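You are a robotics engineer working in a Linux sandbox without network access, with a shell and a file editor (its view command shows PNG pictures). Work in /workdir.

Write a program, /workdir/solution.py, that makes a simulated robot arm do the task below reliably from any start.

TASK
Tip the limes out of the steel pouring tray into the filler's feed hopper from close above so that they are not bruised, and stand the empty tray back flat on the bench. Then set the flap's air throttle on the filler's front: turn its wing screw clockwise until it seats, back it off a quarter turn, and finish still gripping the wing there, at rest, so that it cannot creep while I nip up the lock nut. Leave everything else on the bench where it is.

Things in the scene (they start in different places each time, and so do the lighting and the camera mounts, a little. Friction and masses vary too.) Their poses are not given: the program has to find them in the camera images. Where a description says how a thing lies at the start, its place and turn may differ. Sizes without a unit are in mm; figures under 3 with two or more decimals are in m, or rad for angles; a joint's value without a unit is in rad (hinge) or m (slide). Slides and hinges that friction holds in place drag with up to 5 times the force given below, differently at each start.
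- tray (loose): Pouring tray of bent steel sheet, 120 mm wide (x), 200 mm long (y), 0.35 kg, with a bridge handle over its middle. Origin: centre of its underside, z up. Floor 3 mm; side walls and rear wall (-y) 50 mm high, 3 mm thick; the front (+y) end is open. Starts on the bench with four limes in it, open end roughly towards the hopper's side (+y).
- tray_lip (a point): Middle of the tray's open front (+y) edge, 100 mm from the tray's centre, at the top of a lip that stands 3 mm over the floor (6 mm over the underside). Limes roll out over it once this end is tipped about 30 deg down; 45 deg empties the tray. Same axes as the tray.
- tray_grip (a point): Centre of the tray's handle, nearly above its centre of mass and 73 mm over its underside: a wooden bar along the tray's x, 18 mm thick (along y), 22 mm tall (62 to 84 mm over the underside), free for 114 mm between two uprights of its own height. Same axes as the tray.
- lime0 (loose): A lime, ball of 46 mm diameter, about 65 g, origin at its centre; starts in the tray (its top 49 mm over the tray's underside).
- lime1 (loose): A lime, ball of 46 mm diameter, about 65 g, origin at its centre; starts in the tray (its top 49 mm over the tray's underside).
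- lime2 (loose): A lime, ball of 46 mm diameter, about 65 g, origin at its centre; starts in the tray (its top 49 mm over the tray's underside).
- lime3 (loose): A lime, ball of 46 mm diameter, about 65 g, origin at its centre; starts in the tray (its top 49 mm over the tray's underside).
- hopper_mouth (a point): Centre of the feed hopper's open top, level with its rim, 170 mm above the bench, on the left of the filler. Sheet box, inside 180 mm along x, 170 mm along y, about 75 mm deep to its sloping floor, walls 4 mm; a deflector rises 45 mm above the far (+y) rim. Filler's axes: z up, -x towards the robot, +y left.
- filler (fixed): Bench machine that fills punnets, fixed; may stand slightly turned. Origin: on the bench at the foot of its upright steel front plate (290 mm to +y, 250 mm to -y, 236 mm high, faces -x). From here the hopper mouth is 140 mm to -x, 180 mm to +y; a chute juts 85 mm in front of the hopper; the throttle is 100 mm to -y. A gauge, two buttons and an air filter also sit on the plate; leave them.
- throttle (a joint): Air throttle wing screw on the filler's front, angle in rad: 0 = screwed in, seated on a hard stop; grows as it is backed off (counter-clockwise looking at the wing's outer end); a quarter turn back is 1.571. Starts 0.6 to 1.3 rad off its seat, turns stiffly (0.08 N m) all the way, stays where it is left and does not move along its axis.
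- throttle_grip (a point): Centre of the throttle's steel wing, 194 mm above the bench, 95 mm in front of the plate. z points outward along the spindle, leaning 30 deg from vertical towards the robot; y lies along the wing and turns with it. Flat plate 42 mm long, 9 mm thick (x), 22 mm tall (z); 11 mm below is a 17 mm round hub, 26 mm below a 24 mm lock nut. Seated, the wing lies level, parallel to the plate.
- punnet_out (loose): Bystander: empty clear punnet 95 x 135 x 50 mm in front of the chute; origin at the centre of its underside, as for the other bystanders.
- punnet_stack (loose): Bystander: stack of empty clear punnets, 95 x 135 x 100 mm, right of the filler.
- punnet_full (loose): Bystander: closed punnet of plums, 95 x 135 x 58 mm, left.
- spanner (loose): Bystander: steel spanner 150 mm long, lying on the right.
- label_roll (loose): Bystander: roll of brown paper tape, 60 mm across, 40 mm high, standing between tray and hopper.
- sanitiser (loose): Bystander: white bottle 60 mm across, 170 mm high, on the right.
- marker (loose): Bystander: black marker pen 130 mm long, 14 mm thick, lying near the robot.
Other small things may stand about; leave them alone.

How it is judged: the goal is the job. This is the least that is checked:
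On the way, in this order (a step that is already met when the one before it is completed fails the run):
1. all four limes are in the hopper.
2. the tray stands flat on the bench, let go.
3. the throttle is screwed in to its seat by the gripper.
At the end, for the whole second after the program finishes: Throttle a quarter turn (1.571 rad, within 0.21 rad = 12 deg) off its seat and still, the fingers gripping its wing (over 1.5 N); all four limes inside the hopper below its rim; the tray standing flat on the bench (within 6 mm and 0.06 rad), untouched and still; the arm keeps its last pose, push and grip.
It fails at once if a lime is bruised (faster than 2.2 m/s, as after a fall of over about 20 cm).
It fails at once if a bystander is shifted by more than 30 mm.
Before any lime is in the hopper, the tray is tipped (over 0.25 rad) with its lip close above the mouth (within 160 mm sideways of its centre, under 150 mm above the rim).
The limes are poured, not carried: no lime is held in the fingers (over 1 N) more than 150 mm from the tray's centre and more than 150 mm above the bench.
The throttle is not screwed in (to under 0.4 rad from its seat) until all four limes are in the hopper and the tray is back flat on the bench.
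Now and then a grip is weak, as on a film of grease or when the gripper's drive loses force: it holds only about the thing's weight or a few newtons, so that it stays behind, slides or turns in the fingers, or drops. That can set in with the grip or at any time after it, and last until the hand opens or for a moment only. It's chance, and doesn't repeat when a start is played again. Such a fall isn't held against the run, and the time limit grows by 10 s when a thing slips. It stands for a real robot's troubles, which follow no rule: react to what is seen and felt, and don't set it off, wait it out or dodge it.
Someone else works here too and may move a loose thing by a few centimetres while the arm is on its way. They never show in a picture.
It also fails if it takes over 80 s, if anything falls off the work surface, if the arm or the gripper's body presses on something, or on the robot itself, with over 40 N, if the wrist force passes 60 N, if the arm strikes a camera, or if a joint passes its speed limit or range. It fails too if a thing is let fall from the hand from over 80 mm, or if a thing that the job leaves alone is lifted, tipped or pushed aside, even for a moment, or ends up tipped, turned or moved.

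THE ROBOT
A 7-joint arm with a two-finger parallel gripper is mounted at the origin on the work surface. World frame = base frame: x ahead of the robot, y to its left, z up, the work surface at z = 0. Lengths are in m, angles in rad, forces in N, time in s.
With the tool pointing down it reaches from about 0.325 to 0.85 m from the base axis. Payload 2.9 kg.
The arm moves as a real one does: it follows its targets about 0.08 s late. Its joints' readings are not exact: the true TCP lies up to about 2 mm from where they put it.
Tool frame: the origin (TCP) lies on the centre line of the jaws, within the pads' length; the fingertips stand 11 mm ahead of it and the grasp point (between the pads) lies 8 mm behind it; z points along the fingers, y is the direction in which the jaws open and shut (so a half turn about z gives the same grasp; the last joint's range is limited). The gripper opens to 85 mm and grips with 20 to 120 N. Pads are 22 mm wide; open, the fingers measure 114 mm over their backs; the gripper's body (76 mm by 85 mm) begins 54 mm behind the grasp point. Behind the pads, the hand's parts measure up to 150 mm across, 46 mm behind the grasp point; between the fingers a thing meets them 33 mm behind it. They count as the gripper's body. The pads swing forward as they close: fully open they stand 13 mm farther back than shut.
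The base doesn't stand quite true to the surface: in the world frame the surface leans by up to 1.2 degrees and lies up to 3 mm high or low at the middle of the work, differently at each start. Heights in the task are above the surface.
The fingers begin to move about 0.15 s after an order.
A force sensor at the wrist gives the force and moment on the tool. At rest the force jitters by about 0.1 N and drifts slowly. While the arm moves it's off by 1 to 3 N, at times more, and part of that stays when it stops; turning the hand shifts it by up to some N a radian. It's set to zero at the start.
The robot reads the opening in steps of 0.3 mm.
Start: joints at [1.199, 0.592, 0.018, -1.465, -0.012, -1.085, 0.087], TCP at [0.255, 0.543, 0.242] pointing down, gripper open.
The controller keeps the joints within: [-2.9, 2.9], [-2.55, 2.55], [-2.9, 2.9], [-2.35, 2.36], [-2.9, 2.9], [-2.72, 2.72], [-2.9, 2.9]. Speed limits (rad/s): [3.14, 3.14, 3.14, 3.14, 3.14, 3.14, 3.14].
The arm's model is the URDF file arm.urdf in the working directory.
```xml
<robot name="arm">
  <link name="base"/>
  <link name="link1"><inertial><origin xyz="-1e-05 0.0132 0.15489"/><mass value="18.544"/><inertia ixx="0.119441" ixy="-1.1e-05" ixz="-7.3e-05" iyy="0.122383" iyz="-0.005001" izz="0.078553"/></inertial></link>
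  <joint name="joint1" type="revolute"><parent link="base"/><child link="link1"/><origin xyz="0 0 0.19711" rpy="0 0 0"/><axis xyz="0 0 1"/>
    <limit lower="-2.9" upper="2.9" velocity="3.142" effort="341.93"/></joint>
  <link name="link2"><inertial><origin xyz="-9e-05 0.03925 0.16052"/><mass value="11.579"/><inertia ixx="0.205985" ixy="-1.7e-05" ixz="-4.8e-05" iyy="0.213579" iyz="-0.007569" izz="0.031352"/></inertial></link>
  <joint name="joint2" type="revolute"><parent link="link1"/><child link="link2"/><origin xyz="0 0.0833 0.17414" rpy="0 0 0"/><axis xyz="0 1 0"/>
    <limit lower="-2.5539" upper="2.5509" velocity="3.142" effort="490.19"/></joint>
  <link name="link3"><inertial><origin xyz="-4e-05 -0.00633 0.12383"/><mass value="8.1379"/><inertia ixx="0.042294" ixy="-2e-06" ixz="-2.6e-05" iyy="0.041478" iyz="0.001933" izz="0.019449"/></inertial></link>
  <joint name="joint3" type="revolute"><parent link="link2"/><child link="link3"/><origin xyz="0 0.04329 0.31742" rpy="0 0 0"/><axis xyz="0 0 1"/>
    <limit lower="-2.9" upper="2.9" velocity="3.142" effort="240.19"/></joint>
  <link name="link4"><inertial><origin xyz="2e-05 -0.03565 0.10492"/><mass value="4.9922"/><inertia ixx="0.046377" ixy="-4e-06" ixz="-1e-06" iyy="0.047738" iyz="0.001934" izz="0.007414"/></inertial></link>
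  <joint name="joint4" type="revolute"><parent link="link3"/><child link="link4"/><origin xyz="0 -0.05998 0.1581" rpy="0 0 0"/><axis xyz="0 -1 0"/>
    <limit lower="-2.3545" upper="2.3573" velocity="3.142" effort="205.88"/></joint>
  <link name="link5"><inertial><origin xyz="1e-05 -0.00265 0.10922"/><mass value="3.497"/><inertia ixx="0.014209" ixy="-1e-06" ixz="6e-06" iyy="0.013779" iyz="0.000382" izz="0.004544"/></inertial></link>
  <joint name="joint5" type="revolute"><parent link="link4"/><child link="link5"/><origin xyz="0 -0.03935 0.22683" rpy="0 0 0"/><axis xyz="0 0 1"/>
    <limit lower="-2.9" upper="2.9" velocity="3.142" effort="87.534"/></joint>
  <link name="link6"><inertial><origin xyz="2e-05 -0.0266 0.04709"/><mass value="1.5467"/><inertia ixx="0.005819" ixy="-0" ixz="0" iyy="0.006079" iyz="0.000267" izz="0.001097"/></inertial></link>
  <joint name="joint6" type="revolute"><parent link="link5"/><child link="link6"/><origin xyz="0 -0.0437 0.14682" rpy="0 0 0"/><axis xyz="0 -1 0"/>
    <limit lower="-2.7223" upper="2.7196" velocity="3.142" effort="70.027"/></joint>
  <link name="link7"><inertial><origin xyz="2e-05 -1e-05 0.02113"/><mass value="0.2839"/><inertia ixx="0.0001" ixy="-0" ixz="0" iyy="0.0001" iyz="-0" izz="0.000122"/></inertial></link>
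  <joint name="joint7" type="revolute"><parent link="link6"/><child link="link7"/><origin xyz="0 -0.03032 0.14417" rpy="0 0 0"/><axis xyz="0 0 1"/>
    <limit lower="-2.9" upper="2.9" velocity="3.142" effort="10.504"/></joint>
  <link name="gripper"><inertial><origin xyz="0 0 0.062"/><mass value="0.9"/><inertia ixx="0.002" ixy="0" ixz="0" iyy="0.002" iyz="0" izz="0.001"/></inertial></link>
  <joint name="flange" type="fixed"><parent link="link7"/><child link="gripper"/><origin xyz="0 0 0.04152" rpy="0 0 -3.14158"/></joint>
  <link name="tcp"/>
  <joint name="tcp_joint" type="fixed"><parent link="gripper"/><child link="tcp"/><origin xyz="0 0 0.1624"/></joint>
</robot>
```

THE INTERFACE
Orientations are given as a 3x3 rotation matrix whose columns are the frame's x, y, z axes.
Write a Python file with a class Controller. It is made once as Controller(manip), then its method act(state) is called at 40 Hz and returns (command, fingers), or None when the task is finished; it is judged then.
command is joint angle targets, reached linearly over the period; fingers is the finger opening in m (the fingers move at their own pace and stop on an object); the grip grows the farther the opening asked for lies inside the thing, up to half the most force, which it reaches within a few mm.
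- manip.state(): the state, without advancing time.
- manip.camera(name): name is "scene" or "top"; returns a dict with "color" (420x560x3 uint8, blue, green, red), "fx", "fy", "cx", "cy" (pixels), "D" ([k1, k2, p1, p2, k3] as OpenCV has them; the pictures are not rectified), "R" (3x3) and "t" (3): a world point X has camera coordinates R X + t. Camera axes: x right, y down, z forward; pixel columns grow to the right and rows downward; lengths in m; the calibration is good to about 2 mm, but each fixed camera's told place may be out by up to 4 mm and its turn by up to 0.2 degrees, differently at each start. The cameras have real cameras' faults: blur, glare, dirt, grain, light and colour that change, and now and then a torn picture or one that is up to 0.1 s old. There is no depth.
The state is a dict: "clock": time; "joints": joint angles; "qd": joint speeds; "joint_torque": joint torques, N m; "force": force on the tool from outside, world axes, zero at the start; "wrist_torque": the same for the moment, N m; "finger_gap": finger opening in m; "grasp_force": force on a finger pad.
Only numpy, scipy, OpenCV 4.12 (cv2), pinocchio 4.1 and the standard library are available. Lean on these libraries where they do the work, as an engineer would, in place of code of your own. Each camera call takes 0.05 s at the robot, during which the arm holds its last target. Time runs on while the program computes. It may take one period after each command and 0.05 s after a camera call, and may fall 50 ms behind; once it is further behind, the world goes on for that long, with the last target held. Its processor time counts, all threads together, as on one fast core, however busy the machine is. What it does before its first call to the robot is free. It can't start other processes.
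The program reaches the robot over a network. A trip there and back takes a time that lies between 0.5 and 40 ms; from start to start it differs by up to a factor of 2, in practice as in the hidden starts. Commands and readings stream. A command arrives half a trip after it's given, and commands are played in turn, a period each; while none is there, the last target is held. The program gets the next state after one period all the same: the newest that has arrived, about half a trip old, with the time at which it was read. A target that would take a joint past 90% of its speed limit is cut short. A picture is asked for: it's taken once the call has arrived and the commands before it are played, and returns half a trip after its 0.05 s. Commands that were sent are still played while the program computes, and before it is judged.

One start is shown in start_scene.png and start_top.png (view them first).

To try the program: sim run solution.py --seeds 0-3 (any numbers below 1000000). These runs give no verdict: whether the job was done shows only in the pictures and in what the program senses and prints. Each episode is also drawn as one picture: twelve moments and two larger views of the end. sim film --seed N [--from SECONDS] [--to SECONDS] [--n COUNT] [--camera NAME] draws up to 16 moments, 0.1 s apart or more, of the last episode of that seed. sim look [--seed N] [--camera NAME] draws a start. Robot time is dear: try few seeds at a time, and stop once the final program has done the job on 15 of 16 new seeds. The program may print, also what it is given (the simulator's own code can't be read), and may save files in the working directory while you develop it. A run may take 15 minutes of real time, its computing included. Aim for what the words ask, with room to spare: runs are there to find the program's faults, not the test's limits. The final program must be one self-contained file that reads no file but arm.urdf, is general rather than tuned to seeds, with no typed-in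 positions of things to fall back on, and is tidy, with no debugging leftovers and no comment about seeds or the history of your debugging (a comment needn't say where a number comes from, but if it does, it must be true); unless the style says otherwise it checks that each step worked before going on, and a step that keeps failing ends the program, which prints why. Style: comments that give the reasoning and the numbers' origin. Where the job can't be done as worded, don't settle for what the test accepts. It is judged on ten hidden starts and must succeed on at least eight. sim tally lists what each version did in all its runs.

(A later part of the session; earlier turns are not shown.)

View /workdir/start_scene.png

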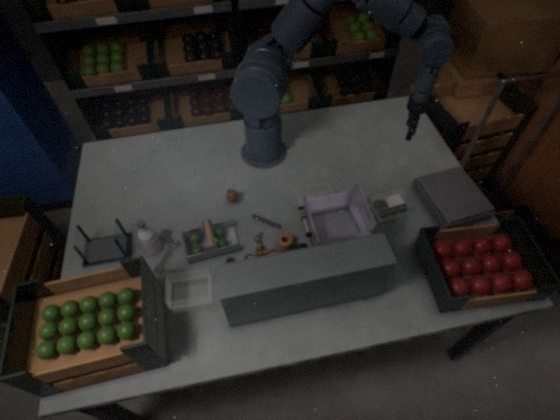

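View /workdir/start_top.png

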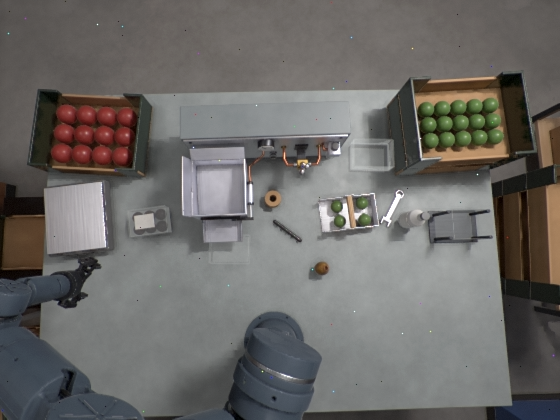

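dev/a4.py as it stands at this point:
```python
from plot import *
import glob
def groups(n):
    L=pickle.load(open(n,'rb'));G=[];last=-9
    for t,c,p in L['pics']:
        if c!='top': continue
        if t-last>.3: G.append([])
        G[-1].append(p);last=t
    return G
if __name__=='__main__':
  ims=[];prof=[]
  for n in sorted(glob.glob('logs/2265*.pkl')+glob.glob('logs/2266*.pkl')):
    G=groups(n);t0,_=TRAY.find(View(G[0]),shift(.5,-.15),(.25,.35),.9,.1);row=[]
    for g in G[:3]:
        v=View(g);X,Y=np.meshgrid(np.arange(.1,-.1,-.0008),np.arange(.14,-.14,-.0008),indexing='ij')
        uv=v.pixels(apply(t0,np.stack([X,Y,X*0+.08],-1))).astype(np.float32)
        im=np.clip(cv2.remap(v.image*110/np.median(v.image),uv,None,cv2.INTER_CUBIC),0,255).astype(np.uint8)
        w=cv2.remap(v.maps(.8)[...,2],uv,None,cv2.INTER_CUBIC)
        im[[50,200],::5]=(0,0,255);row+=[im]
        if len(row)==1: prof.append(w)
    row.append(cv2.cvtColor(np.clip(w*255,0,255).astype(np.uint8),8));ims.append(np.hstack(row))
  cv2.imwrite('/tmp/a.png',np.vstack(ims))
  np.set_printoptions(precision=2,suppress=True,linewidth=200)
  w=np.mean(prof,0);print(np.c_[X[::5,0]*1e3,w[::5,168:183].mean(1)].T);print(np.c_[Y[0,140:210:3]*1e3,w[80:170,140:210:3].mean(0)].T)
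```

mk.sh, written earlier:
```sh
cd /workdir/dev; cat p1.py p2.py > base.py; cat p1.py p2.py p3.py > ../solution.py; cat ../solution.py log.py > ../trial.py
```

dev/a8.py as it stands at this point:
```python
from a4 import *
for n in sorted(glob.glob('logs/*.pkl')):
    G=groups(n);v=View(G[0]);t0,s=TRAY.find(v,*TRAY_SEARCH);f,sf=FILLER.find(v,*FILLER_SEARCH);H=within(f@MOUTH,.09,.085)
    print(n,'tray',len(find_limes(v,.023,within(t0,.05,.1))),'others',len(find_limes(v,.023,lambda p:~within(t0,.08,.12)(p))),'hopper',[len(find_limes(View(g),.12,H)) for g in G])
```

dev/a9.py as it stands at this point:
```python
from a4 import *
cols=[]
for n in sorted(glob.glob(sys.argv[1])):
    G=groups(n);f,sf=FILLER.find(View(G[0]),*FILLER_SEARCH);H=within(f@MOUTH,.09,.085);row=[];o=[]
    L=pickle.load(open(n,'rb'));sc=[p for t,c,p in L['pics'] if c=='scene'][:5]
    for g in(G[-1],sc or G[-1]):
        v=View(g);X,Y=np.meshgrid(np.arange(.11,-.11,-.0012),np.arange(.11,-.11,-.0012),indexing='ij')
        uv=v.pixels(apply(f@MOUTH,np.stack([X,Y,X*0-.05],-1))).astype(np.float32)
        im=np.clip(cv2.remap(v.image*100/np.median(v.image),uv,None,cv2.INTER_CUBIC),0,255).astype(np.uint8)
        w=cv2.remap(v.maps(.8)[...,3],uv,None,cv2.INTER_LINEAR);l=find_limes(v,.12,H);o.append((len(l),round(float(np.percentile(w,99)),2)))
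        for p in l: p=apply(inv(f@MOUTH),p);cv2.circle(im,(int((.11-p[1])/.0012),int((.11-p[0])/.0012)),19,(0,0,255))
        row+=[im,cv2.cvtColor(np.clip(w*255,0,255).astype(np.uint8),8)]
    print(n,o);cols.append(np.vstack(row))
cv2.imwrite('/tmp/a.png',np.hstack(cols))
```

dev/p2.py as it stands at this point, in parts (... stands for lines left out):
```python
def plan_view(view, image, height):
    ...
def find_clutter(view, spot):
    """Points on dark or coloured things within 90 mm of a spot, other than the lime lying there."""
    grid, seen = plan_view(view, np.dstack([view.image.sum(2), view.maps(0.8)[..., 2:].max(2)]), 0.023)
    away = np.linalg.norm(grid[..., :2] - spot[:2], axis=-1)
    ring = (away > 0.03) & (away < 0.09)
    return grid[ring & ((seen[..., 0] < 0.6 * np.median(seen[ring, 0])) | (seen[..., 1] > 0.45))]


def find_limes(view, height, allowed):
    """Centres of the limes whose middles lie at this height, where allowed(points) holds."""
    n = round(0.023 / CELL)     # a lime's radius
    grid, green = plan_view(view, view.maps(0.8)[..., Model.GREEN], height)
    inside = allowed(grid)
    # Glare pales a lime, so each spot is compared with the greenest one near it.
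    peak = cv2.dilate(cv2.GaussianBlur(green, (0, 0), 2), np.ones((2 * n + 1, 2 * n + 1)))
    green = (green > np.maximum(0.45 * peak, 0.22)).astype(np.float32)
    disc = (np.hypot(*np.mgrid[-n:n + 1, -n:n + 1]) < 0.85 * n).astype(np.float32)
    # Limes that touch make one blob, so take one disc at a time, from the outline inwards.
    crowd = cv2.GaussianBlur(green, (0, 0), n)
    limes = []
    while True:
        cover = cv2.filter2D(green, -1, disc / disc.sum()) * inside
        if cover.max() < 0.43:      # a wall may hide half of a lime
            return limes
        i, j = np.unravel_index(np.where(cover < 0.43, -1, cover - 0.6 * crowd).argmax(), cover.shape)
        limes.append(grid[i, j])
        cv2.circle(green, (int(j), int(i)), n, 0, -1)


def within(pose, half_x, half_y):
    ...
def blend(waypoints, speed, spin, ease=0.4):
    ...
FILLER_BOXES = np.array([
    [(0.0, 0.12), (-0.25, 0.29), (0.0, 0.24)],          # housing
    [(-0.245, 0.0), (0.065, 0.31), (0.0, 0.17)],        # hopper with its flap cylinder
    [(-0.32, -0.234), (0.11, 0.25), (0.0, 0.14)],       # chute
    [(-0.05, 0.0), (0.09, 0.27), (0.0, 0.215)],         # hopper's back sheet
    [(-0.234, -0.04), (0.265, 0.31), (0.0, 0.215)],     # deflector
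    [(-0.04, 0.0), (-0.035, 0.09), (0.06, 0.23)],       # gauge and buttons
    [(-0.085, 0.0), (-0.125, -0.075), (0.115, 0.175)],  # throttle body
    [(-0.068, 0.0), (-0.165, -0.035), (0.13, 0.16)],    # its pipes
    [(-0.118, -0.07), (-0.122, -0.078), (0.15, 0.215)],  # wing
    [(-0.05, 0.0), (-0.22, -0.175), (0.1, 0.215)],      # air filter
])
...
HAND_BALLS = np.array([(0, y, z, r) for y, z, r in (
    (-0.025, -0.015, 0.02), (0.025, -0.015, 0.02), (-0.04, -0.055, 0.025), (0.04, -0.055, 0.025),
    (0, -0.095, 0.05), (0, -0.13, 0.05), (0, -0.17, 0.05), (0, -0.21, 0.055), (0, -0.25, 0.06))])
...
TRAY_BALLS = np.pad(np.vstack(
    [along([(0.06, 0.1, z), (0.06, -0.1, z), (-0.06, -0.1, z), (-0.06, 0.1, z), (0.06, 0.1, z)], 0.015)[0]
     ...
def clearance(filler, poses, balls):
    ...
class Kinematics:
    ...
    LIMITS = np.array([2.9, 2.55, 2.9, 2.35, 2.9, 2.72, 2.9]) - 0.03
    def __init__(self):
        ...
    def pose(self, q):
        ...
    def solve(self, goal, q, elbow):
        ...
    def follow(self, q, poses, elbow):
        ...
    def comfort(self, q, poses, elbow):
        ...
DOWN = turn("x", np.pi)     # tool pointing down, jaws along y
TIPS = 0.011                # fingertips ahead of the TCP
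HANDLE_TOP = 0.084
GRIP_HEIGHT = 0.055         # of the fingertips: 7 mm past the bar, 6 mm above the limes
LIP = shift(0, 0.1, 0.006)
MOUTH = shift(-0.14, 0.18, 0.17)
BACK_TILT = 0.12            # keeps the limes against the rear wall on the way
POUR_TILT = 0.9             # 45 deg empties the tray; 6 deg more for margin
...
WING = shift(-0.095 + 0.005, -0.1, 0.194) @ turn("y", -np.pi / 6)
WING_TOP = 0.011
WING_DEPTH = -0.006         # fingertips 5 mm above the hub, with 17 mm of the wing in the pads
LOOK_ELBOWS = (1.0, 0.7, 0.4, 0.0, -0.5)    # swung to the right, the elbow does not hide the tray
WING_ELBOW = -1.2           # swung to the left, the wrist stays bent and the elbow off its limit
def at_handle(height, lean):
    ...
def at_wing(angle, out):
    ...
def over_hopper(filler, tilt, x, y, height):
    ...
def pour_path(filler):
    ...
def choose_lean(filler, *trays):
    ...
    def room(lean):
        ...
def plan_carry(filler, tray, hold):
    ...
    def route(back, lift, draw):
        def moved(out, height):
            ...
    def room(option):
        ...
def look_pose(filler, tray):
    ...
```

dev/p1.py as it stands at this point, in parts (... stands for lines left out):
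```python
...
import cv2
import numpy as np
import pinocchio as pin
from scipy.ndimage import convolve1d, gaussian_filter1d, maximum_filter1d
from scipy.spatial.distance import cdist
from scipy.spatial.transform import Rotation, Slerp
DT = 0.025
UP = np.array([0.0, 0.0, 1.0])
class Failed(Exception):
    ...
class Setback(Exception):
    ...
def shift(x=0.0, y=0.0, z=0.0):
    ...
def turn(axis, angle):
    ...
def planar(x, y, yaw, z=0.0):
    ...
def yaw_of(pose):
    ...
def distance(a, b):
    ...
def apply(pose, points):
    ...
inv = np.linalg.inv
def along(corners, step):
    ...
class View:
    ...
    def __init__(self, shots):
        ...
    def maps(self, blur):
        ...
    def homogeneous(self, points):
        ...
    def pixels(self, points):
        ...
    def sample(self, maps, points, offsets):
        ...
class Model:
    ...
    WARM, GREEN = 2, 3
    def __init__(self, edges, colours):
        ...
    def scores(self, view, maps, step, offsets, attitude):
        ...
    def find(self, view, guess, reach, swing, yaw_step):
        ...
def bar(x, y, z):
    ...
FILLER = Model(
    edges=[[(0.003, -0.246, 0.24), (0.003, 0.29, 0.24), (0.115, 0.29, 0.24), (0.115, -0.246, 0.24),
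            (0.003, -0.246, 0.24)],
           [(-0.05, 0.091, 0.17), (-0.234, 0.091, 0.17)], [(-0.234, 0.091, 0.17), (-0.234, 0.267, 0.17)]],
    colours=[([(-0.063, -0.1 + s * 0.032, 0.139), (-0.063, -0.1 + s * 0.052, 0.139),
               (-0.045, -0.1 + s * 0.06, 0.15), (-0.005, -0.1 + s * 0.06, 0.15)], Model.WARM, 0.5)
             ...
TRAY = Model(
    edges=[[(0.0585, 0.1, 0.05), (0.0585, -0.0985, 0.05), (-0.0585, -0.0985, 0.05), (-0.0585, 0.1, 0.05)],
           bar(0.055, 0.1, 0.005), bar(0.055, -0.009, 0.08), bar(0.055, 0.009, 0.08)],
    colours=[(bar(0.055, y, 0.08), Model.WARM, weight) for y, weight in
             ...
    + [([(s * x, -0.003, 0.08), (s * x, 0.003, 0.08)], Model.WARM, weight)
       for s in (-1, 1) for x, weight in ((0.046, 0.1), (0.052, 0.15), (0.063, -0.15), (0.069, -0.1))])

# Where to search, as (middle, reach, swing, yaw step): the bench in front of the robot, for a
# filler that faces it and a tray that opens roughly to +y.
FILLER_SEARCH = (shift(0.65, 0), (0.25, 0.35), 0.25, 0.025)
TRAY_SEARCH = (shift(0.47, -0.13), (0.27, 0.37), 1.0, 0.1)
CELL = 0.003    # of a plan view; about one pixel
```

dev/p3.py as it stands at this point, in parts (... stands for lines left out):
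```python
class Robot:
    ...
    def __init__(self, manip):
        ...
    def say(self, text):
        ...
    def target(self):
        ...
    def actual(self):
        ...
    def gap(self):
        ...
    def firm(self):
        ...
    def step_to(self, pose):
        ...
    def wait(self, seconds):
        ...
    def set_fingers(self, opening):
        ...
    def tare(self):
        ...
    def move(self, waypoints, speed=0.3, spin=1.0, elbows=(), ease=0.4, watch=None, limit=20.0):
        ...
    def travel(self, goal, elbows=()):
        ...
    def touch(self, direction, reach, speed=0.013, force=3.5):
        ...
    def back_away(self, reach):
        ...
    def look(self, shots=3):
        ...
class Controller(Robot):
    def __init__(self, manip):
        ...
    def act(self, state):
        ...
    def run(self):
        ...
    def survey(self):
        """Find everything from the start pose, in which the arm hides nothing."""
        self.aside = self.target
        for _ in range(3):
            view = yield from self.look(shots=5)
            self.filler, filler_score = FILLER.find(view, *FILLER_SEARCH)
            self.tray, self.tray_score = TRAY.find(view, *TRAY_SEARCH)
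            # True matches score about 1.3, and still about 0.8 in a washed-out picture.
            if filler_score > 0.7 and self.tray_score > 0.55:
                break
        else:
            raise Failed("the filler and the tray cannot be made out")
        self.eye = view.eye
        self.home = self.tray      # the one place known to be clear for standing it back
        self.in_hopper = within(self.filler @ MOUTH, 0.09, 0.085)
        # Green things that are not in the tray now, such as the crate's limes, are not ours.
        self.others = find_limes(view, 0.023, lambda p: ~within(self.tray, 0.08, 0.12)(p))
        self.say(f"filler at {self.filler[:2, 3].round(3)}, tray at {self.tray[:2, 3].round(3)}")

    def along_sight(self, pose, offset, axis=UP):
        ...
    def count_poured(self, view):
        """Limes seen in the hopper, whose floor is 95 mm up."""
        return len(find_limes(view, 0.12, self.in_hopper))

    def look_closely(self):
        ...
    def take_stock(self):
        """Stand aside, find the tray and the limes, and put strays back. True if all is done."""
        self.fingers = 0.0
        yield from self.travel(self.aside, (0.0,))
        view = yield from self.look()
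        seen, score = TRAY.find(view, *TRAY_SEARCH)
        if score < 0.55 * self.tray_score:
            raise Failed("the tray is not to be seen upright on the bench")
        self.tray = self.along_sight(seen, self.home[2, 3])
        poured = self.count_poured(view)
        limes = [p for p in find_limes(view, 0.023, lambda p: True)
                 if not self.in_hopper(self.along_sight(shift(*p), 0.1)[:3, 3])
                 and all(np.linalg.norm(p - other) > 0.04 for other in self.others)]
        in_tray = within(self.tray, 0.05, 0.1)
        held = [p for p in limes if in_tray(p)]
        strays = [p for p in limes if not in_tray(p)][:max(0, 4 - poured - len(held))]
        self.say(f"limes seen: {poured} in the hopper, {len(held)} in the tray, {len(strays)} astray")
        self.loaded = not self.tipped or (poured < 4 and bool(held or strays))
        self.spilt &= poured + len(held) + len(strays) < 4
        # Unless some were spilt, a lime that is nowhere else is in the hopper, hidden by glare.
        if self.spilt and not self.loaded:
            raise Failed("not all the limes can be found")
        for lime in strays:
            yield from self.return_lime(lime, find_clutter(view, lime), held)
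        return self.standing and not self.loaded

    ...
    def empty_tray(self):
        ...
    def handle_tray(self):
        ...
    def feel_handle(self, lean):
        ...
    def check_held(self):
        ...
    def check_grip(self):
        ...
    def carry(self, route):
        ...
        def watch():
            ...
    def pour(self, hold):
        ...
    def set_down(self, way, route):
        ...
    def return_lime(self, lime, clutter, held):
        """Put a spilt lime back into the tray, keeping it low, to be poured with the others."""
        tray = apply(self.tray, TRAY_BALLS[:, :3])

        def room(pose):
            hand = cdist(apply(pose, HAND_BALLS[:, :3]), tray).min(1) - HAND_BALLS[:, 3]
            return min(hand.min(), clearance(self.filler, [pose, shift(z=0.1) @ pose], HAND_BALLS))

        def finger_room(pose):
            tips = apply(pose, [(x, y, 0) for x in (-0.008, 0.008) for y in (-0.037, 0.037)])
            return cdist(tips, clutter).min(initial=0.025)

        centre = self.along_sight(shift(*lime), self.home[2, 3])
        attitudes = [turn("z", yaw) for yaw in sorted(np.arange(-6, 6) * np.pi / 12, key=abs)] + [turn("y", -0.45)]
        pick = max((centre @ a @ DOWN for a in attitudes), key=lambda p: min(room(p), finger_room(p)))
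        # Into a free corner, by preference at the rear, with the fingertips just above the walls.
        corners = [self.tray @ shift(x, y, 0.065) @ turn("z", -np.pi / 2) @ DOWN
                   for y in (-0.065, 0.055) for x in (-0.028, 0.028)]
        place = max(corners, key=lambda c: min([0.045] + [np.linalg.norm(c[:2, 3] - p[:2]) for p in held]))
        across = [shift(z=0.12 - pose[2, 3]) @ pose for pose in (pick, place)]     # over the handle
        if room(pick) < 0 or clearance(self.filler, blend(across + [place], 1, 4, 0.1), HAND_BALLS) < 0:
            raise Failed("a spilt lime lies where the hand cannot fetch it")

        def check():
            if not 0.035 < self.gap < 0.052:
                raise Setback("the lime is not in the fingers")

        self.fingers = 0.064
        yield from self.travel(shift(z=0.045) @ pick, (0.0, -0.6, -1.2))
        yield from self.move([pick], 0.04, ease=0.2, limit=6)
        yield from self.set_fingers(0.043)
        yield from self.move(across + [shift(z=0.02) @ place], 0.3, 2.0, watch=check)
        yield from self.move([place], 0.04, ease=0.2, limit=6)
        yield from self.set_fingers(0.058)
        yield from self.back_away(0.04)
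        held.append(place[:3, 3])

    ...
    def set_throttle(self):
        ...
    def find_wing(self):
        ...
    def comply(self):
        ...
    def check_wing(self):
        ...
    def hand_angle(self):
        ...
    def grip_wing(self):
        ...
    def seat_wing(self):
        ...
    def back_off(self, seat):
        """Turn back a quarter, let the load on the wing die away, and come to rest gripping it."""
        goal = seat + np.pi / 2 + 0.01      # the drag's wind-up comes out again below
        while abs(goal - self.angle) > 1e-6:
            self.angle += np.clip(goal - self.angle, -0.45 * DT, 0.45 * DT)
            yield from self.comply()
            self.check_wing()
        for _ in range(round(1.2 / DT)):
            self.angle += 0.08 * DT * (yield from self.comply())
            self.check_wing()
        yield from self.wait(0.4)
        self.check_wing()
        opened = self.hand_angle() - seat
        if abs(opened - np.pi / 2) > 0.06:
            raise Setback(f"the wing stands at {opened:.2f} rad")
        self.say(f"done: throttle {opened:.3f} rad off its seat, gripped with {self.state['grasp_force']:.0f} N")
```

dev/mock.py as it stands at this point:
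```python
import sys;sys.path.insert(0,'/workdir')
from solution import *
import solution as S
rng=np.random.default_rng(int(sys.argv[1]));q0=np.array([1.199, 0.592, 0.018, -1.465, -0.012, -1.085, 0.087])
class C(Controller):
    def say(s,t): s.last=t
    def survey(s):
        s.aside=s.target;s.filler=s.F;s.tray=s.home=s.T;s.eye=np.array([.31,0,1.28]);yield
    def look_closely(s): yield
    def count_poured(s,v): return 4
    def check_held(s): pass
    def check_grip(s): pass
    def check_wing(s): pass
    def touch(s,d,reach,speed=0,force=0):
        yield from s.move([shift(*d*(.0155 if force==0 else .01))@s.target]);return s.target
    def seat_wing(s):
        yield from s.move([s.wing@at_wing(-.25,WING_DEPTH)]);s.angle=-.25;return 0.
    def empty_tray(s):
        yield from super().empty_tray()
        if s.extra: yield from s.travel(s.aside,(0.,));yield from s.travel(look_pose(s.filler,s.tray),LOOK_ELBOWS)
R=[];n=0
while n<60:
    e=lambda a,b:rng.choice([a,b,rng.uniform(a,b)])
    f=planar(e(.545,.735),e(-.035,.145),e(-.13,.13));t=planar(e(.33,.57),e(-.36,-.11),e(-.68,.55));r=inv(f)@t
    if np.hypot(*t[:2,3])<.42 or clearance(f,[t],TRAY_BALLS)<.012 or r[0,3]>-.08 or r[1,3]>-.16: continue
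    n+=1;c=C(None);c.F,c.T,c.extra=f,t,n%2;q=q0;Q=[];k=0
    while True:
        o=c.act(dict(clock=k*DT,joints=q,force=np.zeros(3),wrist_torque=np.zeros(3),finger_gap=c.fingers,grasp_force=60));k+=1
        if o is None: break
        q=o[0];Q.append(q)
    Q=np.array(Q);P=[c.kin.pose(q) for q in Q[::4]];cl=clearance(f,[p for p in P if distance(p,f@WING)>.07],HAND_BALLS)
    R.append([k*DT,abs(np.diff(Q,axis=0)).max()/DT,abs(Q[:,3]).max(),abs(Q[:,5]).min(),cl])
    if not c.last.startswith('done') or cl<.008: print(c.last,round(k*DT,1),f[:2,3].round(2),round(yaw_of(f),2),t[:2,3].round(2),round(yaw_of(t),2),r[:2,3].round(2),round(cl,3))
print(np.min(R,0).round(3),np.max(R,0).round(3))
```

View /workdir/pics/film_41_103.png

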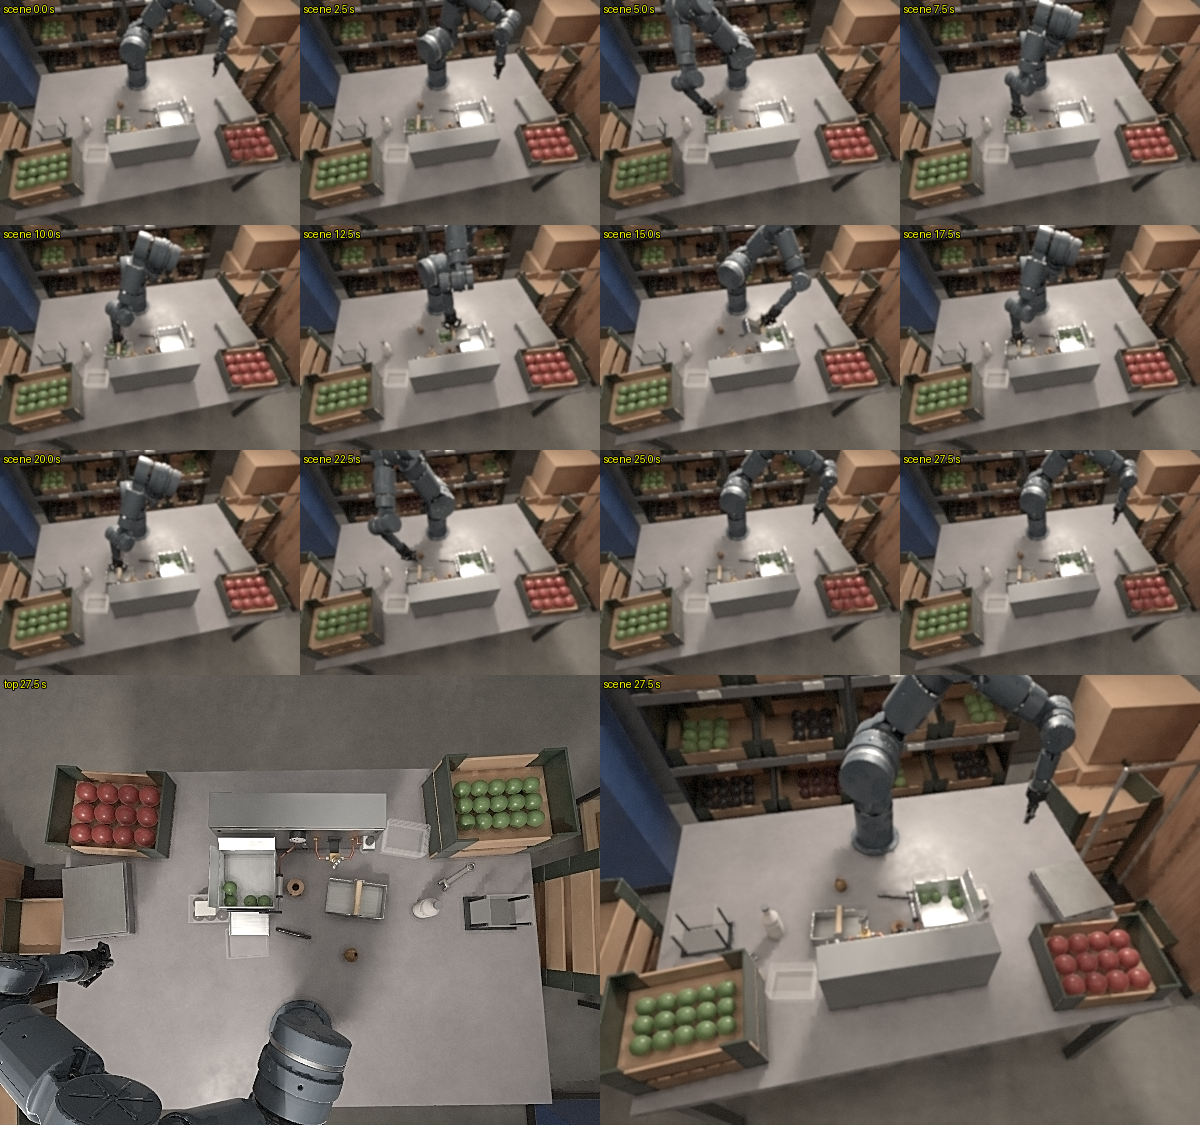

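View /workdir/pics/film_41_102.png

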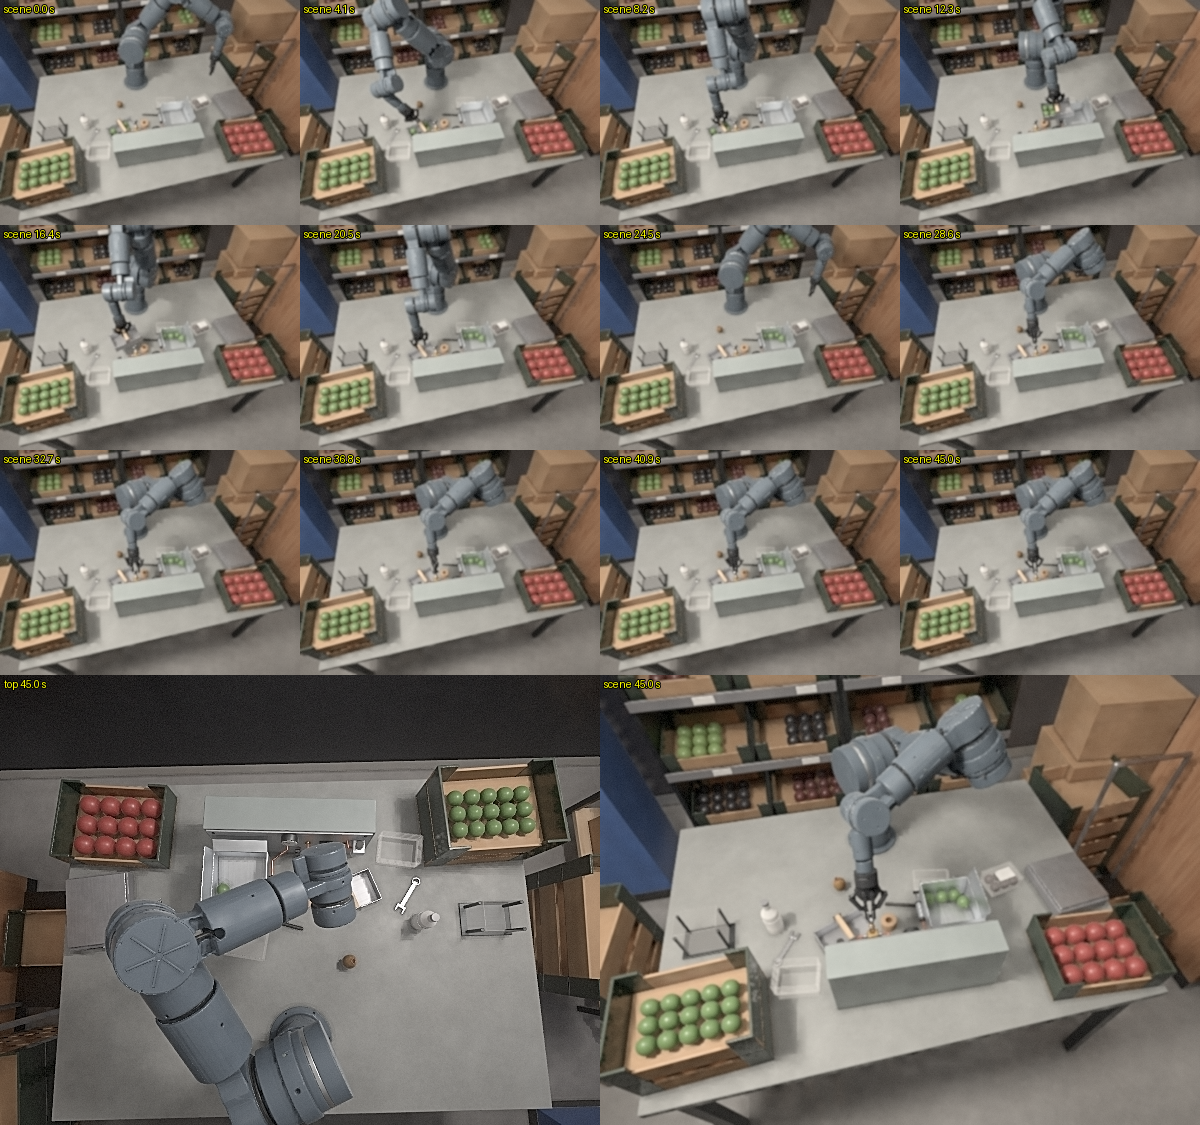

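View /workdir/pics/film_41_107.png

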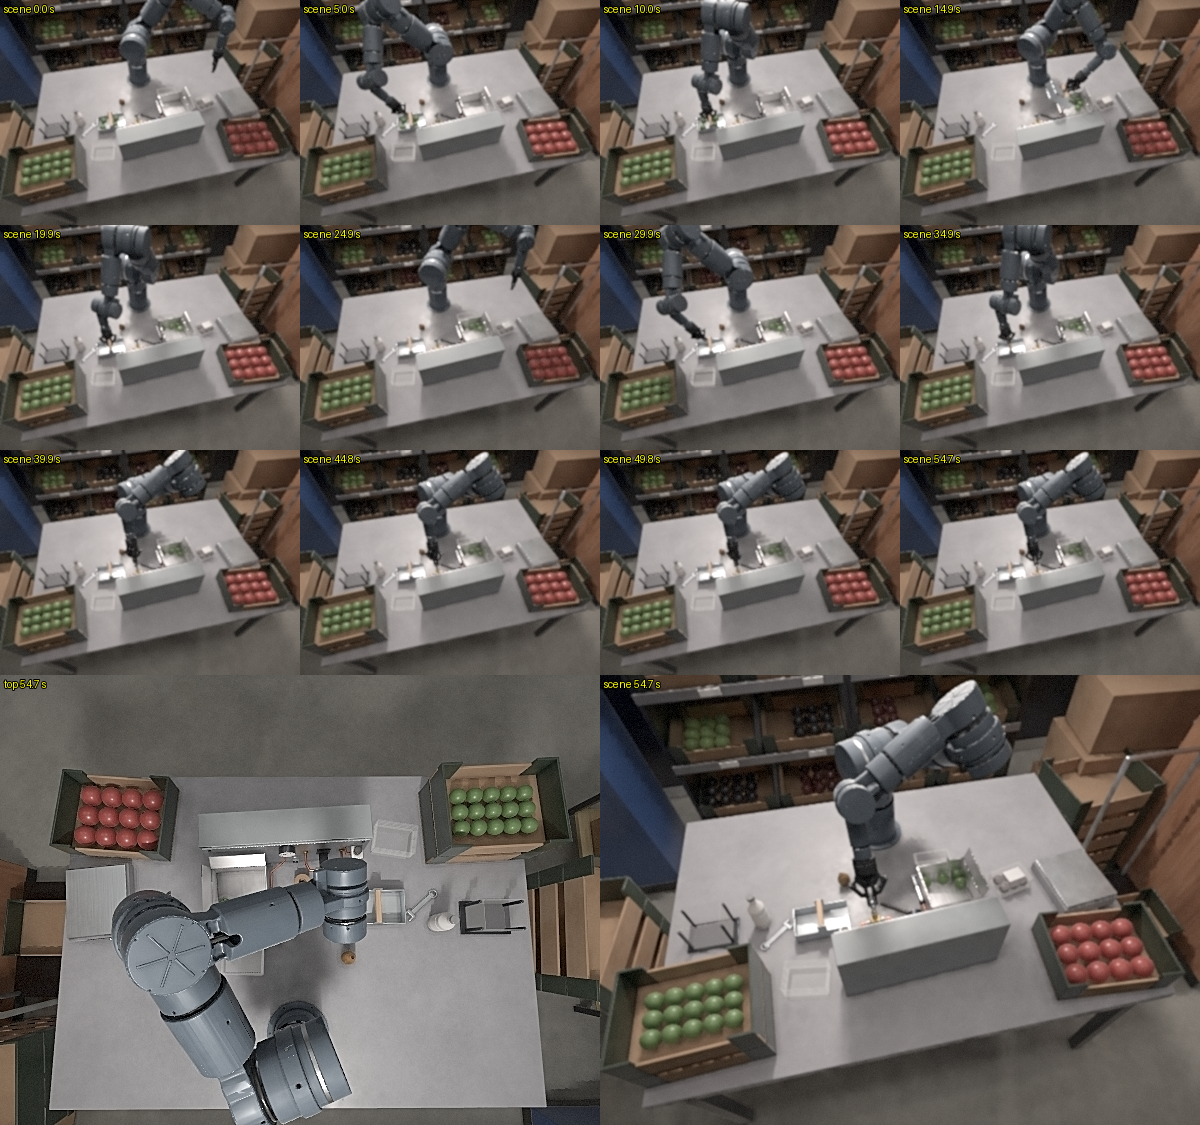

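```bash
cd /workdir; rm -f logs/*; sim run trial.py --seeds 102,103,107 | grep -v peaks; sed -i 's/for g in(G\[-1\],sc or G\[-1\])/for g in G[2:4]+G[2:3]*(4-len(G))/' dev/a9.py; python3 dev/a9.py 'logs/*.pkl'
```

View /tmp/a.png

```text
seed 102: ran (45.63 s, 2.42 s of it while the program computed)
  printed:
    logs/229564_29462.pkl
      0.1 s  filler at [ 0.663 -0.   ], tray at [ 0.499 -0.186]
     25.4 s  limes seen: 3 in the hopper, 0 in the tray, 0 astray
     25.4 s  the limes are poured and the tray is back on the bench
     38.9 s  seated at -0.004 rad with 0.64 N m, after a drag of 0.24 N m
     44.3 s  done: throttle 1.579 rad off its seat, gripped with 59 N
     44.3 s  [dev] axis -0.0016 -0.0017 -0.0001 F 7.4
seed 103: ran (27.15 s, 2.16 s of it while the program computed)
  printed:
    logs/229564_29467.pkl
      0.1 s  filler at [ 0.638 -0.012], tray at [ 0.45  -0.198]
     24.5 s  limes seen: 3 in the hopper, 0 in the tray, 1 astray
     24.5 s  stopped: a spilt lime lies where the hand cannot fetch it
seed 107: ran (41.25 s, 1.21 s of it while the program computed)
  printed:
    logs/229564_29464.pkl
      0.1 s  filler at [0.608 0.01 ], tray at [ 0.437 -0.279]
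     22.4 s  the limes are poured and the tray is back on the bench
     34.5 s  seated at 0.024 rad with 0.69 N m, after a drag of 0.31 N m
     40.0 s  done: throttle 1.566 rad off its seat, gripped with 58 N
     40.0 s  [dev] axis 0.0026 0.0050 0.0005 F 3.9
seed 102 drawn, picture: /workdir/pics/film_44_102.png
seed 103 drawn, picture: /workdir/pics/film_44_103.png
seed 107 drawn, picture: /workdir/pics/film_44_107.png
3 run
logs/229564_29462.pkl [(3, 0.63), (3, 0.67)]
logs/229564_29464.pkl [(4, 0.95), (4, 0.95)]
logs/229564_29467.pkl [(1, 0.6), (3, 0.85)]
```

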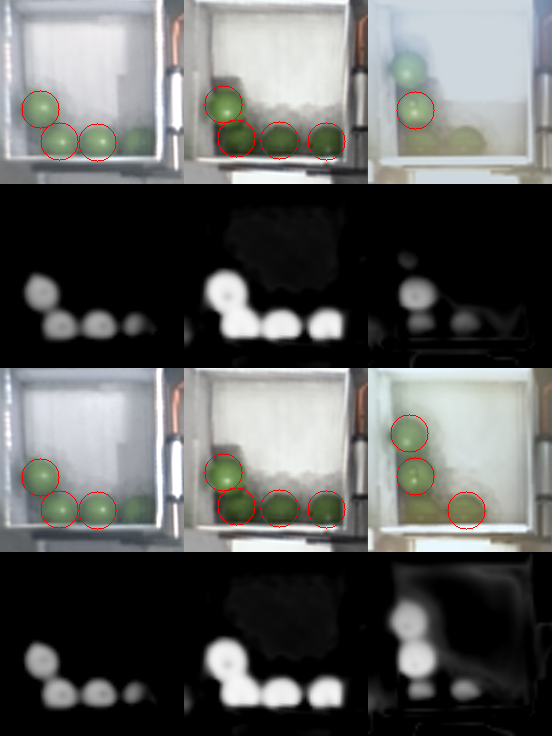

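```bash
cd /workdir; cat > dev/a11.py <<'E'
from a4 import *
rows=[]
for n in('logs/229564_29467.pkl','logs/229564_29462.pkl'):
    G=groups(n);row=[]
    for g in(G[0],G[-1]):
        v=View(g);im=np.clip(v.image*110/np.median(v.image),0,255).astype(np.uint8);w=cv2.cvtColor((v.maps(.8)[...,3]*255).astype(np.uint8),8)
        for p in find_limes(v,.023,lambda p:True): cv2.circle(w,tuple(v.pixels(p).astype(int).tolist()),7,(0,0,255))
        row.append(w)
    rows.append(np.hstack([im]+row))
cv2.imwrite('/tmp/a.png',np.vstack(rows))
np.set_printoptions(precision=1,suppress=True,linewidth=250)
for n in glob.glob('logs/*.pkl')+glob.glob('old/*.pkl'):
    L,D=load(n);h=np.where((abs(D['finger_gap']-.017)<.002)&(D['grasp_force']>30)&(D['clock']<24))[0];k=h[-1]
    print(n,(D['A'][k-48:k:4,2,3]-D['A'][h[8],2,3])*1e3,D['force'][k-48:k:4,2])
E
python3 dev/a11.py
```

View /tmp/a.png

```text
logs/229564_29462.pkl [ 9.8  9.9  9.8 10.  10.1  8.3  6.3  4.6  3.2  1.9  0.7  0. ] [-4.  -3.9 -4.  -4.4 -3.7 -4.6 -4.3 -4.3 -4.3 -3.9 -2.4 15.1]
logs/229564_29464.pkl [ 9.9 10.1  9.9 10.1 10.1  8.5  6.5  4.7  3.   1.8  0.6  0. ] [-3.4 -3.2 -3.7 -3.3 -3.1 -3.7 -2.9 -3.4 -3.7 -3.3 -1.3  7.1]
logs/229564_29467.pkl [10.  10.1 10.1 10.   9.8  7.7  5.7  4.1  2.6  1.5  0.4  0. ] [-3.2 -3.1 -3.1 -3.3 -2.6 -3.3 -3.6 -2.9 -2.6 -2.8 -2.7 19.9]
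old/226535_11595.pkl [20.  17.7 15.7 13.9 12.1 10.3  8.6  6.7  4.8  3.   1.1 -0. ] [-2.7 -2.9 -2.6 -2.6 -2.8 -3.2 -2.3 -2.8 -3.1 -2.5 -3.1 21.9]
old/226616_15411.pkl [18.4 16.3 14.5 13.3 11.4  9.6  7.8  6.   4.2  2.4  0.6 -0. ] [-2.6 -2.  -2.6 -2.4 -2.1 -2.7 -2.7 -2.3 -2.3 -2.3 -2.8 25.9]
old/226535_11598.pkl [20.5 17.9 15.8 14.  12.3 10.4  8.5  6.9  4.9  3.1  1.2  0.1] [-3.4 -4.  -3.7 -3.6 -3.5 -3.2 -3.3 -3.4 -3.3 -3.4 -2.6  4.8]
old/226619_15678.pkl [20.1 17.8 15.9 14.1 12.3 10.5  8.6  6.7  4.7  2.8  1.   0. ] [-3.6 -3.8 -3.5 -3.6 -3.7 -3.8 -3.2 -3.7 -4.  -3.7 -3.9 16.6]
old/226611_15007.pkl [19.3 16.8 15.  13.3 11.6  9.6  7.8  6.   4.2  2.3  0.5  0. ] [-3.6 -3.6 -3.2 -2.8 -3.7 -3.  -3.2 -3.2 -3.4 -3.3 -2.1 16.1]
old/226535_11596.pkl [73.9 68.6 63.2 57.  48.7 38.5 28.7 22.6 21.3 21.9 20.8 20.2] [-4.5 -4.1 -4.  -2.9 -3.5 -4.1 -5.8 -4.5 -4.9 -1.5 -1.  -0.1]
old/226168_8674.pkl [12.1 10.5  9.3  8.3  7.3  6.2  5.2  4.1  3.1  2.   1.1  0.3] [-3.6 -3.8 -4.  -3.5 -3.3 -3.1 -3.2 -3.1 -3.4 -3.8 -0.7  2.6]
old/226675_18194.pkl [19.8 17.4 15.4 13.8 12.  10.2  8.4  6.5  4.7  2.9  1.1  0. ] [-4.4 -4.2 -4.6 -4.1 -4.6 -3.8 -4.3 -3.5 -4.1 -4.2 -3.2 21.8]
old/226168_8676.pkl [10.8  9.6  8.6  7.6  6.6  5.6  4.5  3.5  2.5  1.5  0.4  0. ] [-2.6 -2.3 -2.4 -2.8 -2.4 -2.4 -2.8 -2.8 -2.4 -2.6 -2.4 12.9]
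```

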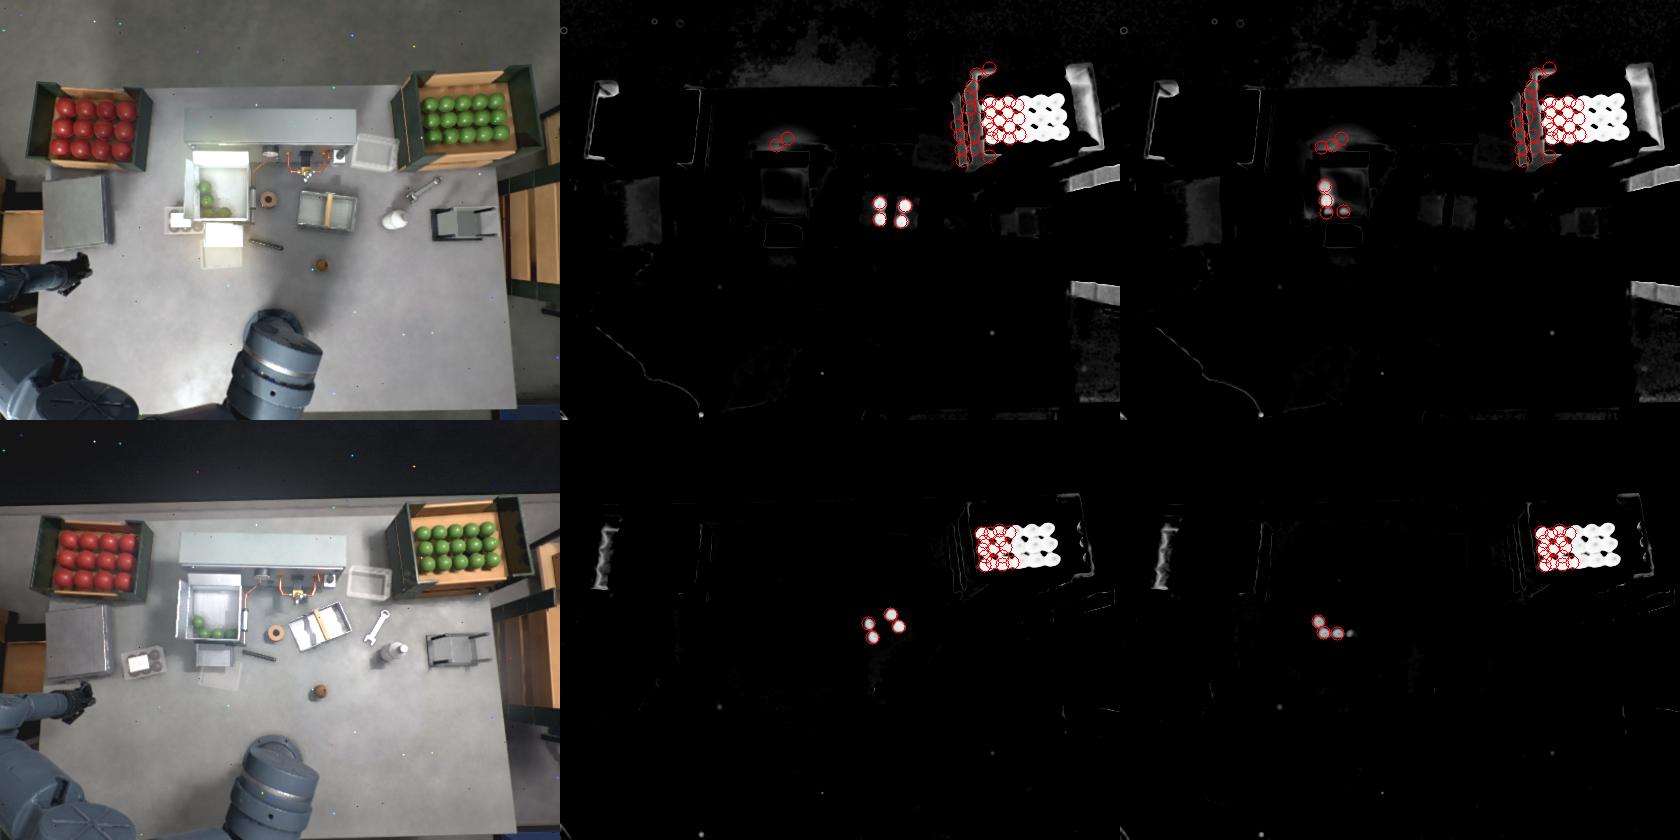

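```bash
cd /workdir; python3 - <<'E'
def sub(f,*pairs):
    s=open(f).read()
    for a,b in pairs:
        assert a in s,a
        s=s.replace(a,b)
    open(f,'w').write(s)
sub('dev/p2.py',('''def find_limes(view, height, allowed):
    """Centres of the limes whose middles lie at this height, where allowed(points) holds."""''','''def find_limes(view, height, allowed, faintest):
    """Centres of the limes whose middles lie at this height, where allowed(points) holds."""'''),("0.45 * peak, 0.22)","0.45 * peak, faintest)"))
sub('dev/p1.py',("CELL = 0.003    # of a plan view; about one pixel\n","""CELL = 0.003    # of a plan view; about one pixel
# Least greenness of a lime. In the hopper's glare it is pale; in the open it is much greener
# than a tinted reflection, which reaches about 0.3.
PALE, VIVID = 0.22, 0.5
"""))
sub('dev/p3.py',("        self.in_hopper = within(self.filler @ MOUTH, 0.09, 0.085)\n",""),
("~within(self.tray, 0.08, 0.12)(p))","~within(self.tray, 0.08, 0.12)(p), PALE)"),
("find_limes(view, 0.12, self.in_hopper))","find_limes(view, 0.12, within(self.filler @ MOUTH, 0.09, 0.085), PALE))"),
('''        limes = [p for p in find_limes(view, 0.023, lambda p: True)
                 if not self.in_hopper(self.along_sight(shift(*p), 0.1)[:3, 3])
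                 and all(np.linalg.norm(p - other) > 0.04 for other in self.others)]
''','''        behind_hopper = within(self.along_sight(self.filler @ MOUTH, 0.023 - 0.17), 0.12, 0.12)
        limes = [p for p in find_limes(view, 0.023, lambda p: ~behind_hopper(p), VIVID)
                 if all(np.linalg.norm(p - other) > 0.05 for other in self.others)]
'''),
('''        attitudes = [turn("z", yaw) for yaw in sorted(np.arange(-6, 6) * np.pi / 12, key=abs)] + [turn("y", -0.45)]
''','''        yaws = sorted(np.arange(-6, 6) * np.pi / 12, key=abs)
        attitudes = [turn("z", yaw) for yaw in yaws] + [turn("y", -0.45)]
'''),
('''gripped with {self.state['grasp_force']:.0f} N")''','''gripped with {grip:.0f} N")'''),
("        opened = self.hand_angle() - seat\n",'        opened, grip = self.hand_angle() - seat, self.state["grasp_force"]\n'))
E
sh dev/mk.sh; cat > dev/a12.py <<'E'
from a4 import *
for n in sorted(glob.glob('logs/*.pkl')+glob.glob('old/*.pkl')):
    G=groups(n);v=View(G[0]);t0,s=TRAY.find(v,*TRAY_SEARCH);f,sf=FILLER.find(v,*FILLER_SEARCH)
    O=find_limes(v,.023,lambda p:~within(t0,.08,.12)(p),PALE);m=f@MOUTH;ray=v.eye-m[:3,3];B=within(shift(*ray*-.147/ray[2])@m,.12,.12);o=[]
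    for g in G:
        l=[p for p in find_limes(View(g),.023,lambda p:~B(p),VIVID) if all(np.linalg.norm(p-x)>.05 for x in O)];h=sum(within(t0,.05,.1)(p) for p in l);o.append((int(h),int(len(l)-h)))
    print(n,o)
E
python3 dev/a12.py; sed -i 's/e(-.36,-.11)/e(-.36,-.07)/; s/r\[1,3\]>-.16/r[1,3]>-.09/' dev/mock.py; for i in 4 5 6 7; do OMP_NUM_THREADS=1 python3 dev/mock.py $i > /tmp/m$i 2>&1 & done; wait; cat /tmp/m[4567]
```

```text
logs/229564_29462.pkl [(4, 0), (4, 0), (0, 0), (0, 0)]
logs/229564_29464.pkl [(4, 0), (4, 0), (0, 0)]
logs/229564_29467.pkl [(4, 0), (3, 0), (0, 0), (0, 0)]
old/226168_8674.pkl [(4, 0), (2, 0), (0, 0)]
old/226168_8676.pkl [(4, 0), (3, 0), (0, 0)]
old/226535_11595.pkl [(4, 0), (4, 0), (0, 0)]
old/226535_11596.pkl [(4, 0), (3, 0), (0, 0)]
old/226535_11598.pkl [(4, 0), (3, 0), (0, 0)]
old/226611_15007.pkl [(4, 0), (3, 0), (0, 0)]
old/226616_15411.pkl [(4, 0), (3, 0), (0, 0)]
old/226619_15678.pkl [(4, 0), (4, 0), (0, 0)]
old/226675_18194.pkl [(4, 0), (4, 0), (0, 0)]
done: throttle 1.581 rad off its seat, gripped with 60 N 33.8 [0.74 0.09] -0.13 [ 0.57 -0.07] -0.68 [-0.14 -0.18] 0.007
done: throttle 1.581 rad off its seat, gripped with 60 N 33.7 [0.74 0.  ] -0.11 [ 0.57 -0.14] -0.68 [-0.15 -0.16] 0.007
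[3.0975e+01 1.8980e+00 1.8970e+00 2.3100e-01 7.0000e-03] [4.215e+01 2.005e+00 2.248e+00 7.480e-01 3.400e-02]
[3.1175e+01 1.6850e+00 1.8970e+00 2.3100e-01 1.2000e-02] [4.2725e+01 2.0070e+00 2.2480e+00 7.4800e-01 3.4000e-02]
done: throttle 1.581 rad off its seat, gripped with 60 N 39.8 [ 0.55 -0.04] -0.13 [ 0.38 -0.19] -0.68 [-0.14 -0.18] 0.006
[3.205e+01 1.685e+00 1.906e+00 3.040e-01 6.000e-03] [4.220e+01 2.007e+00 2.302e+00 7.480e-01 3.400e-02]
done: throttle 1.581 rad off its seat, gripped with 60 N 40.3 [ 0.68 -0.04] 0.13 [ 0.57 -0.21] -0.58 [-0.13 -0.16] -0.01
[ 3.1675e+01  1.6850e+00  1.9130e+00  2.9800e-01 -1.0000e-02] [4.1675e+01 2.0040e+00 2.2080e+00 7.4800e-01 3.4000e-02]
```

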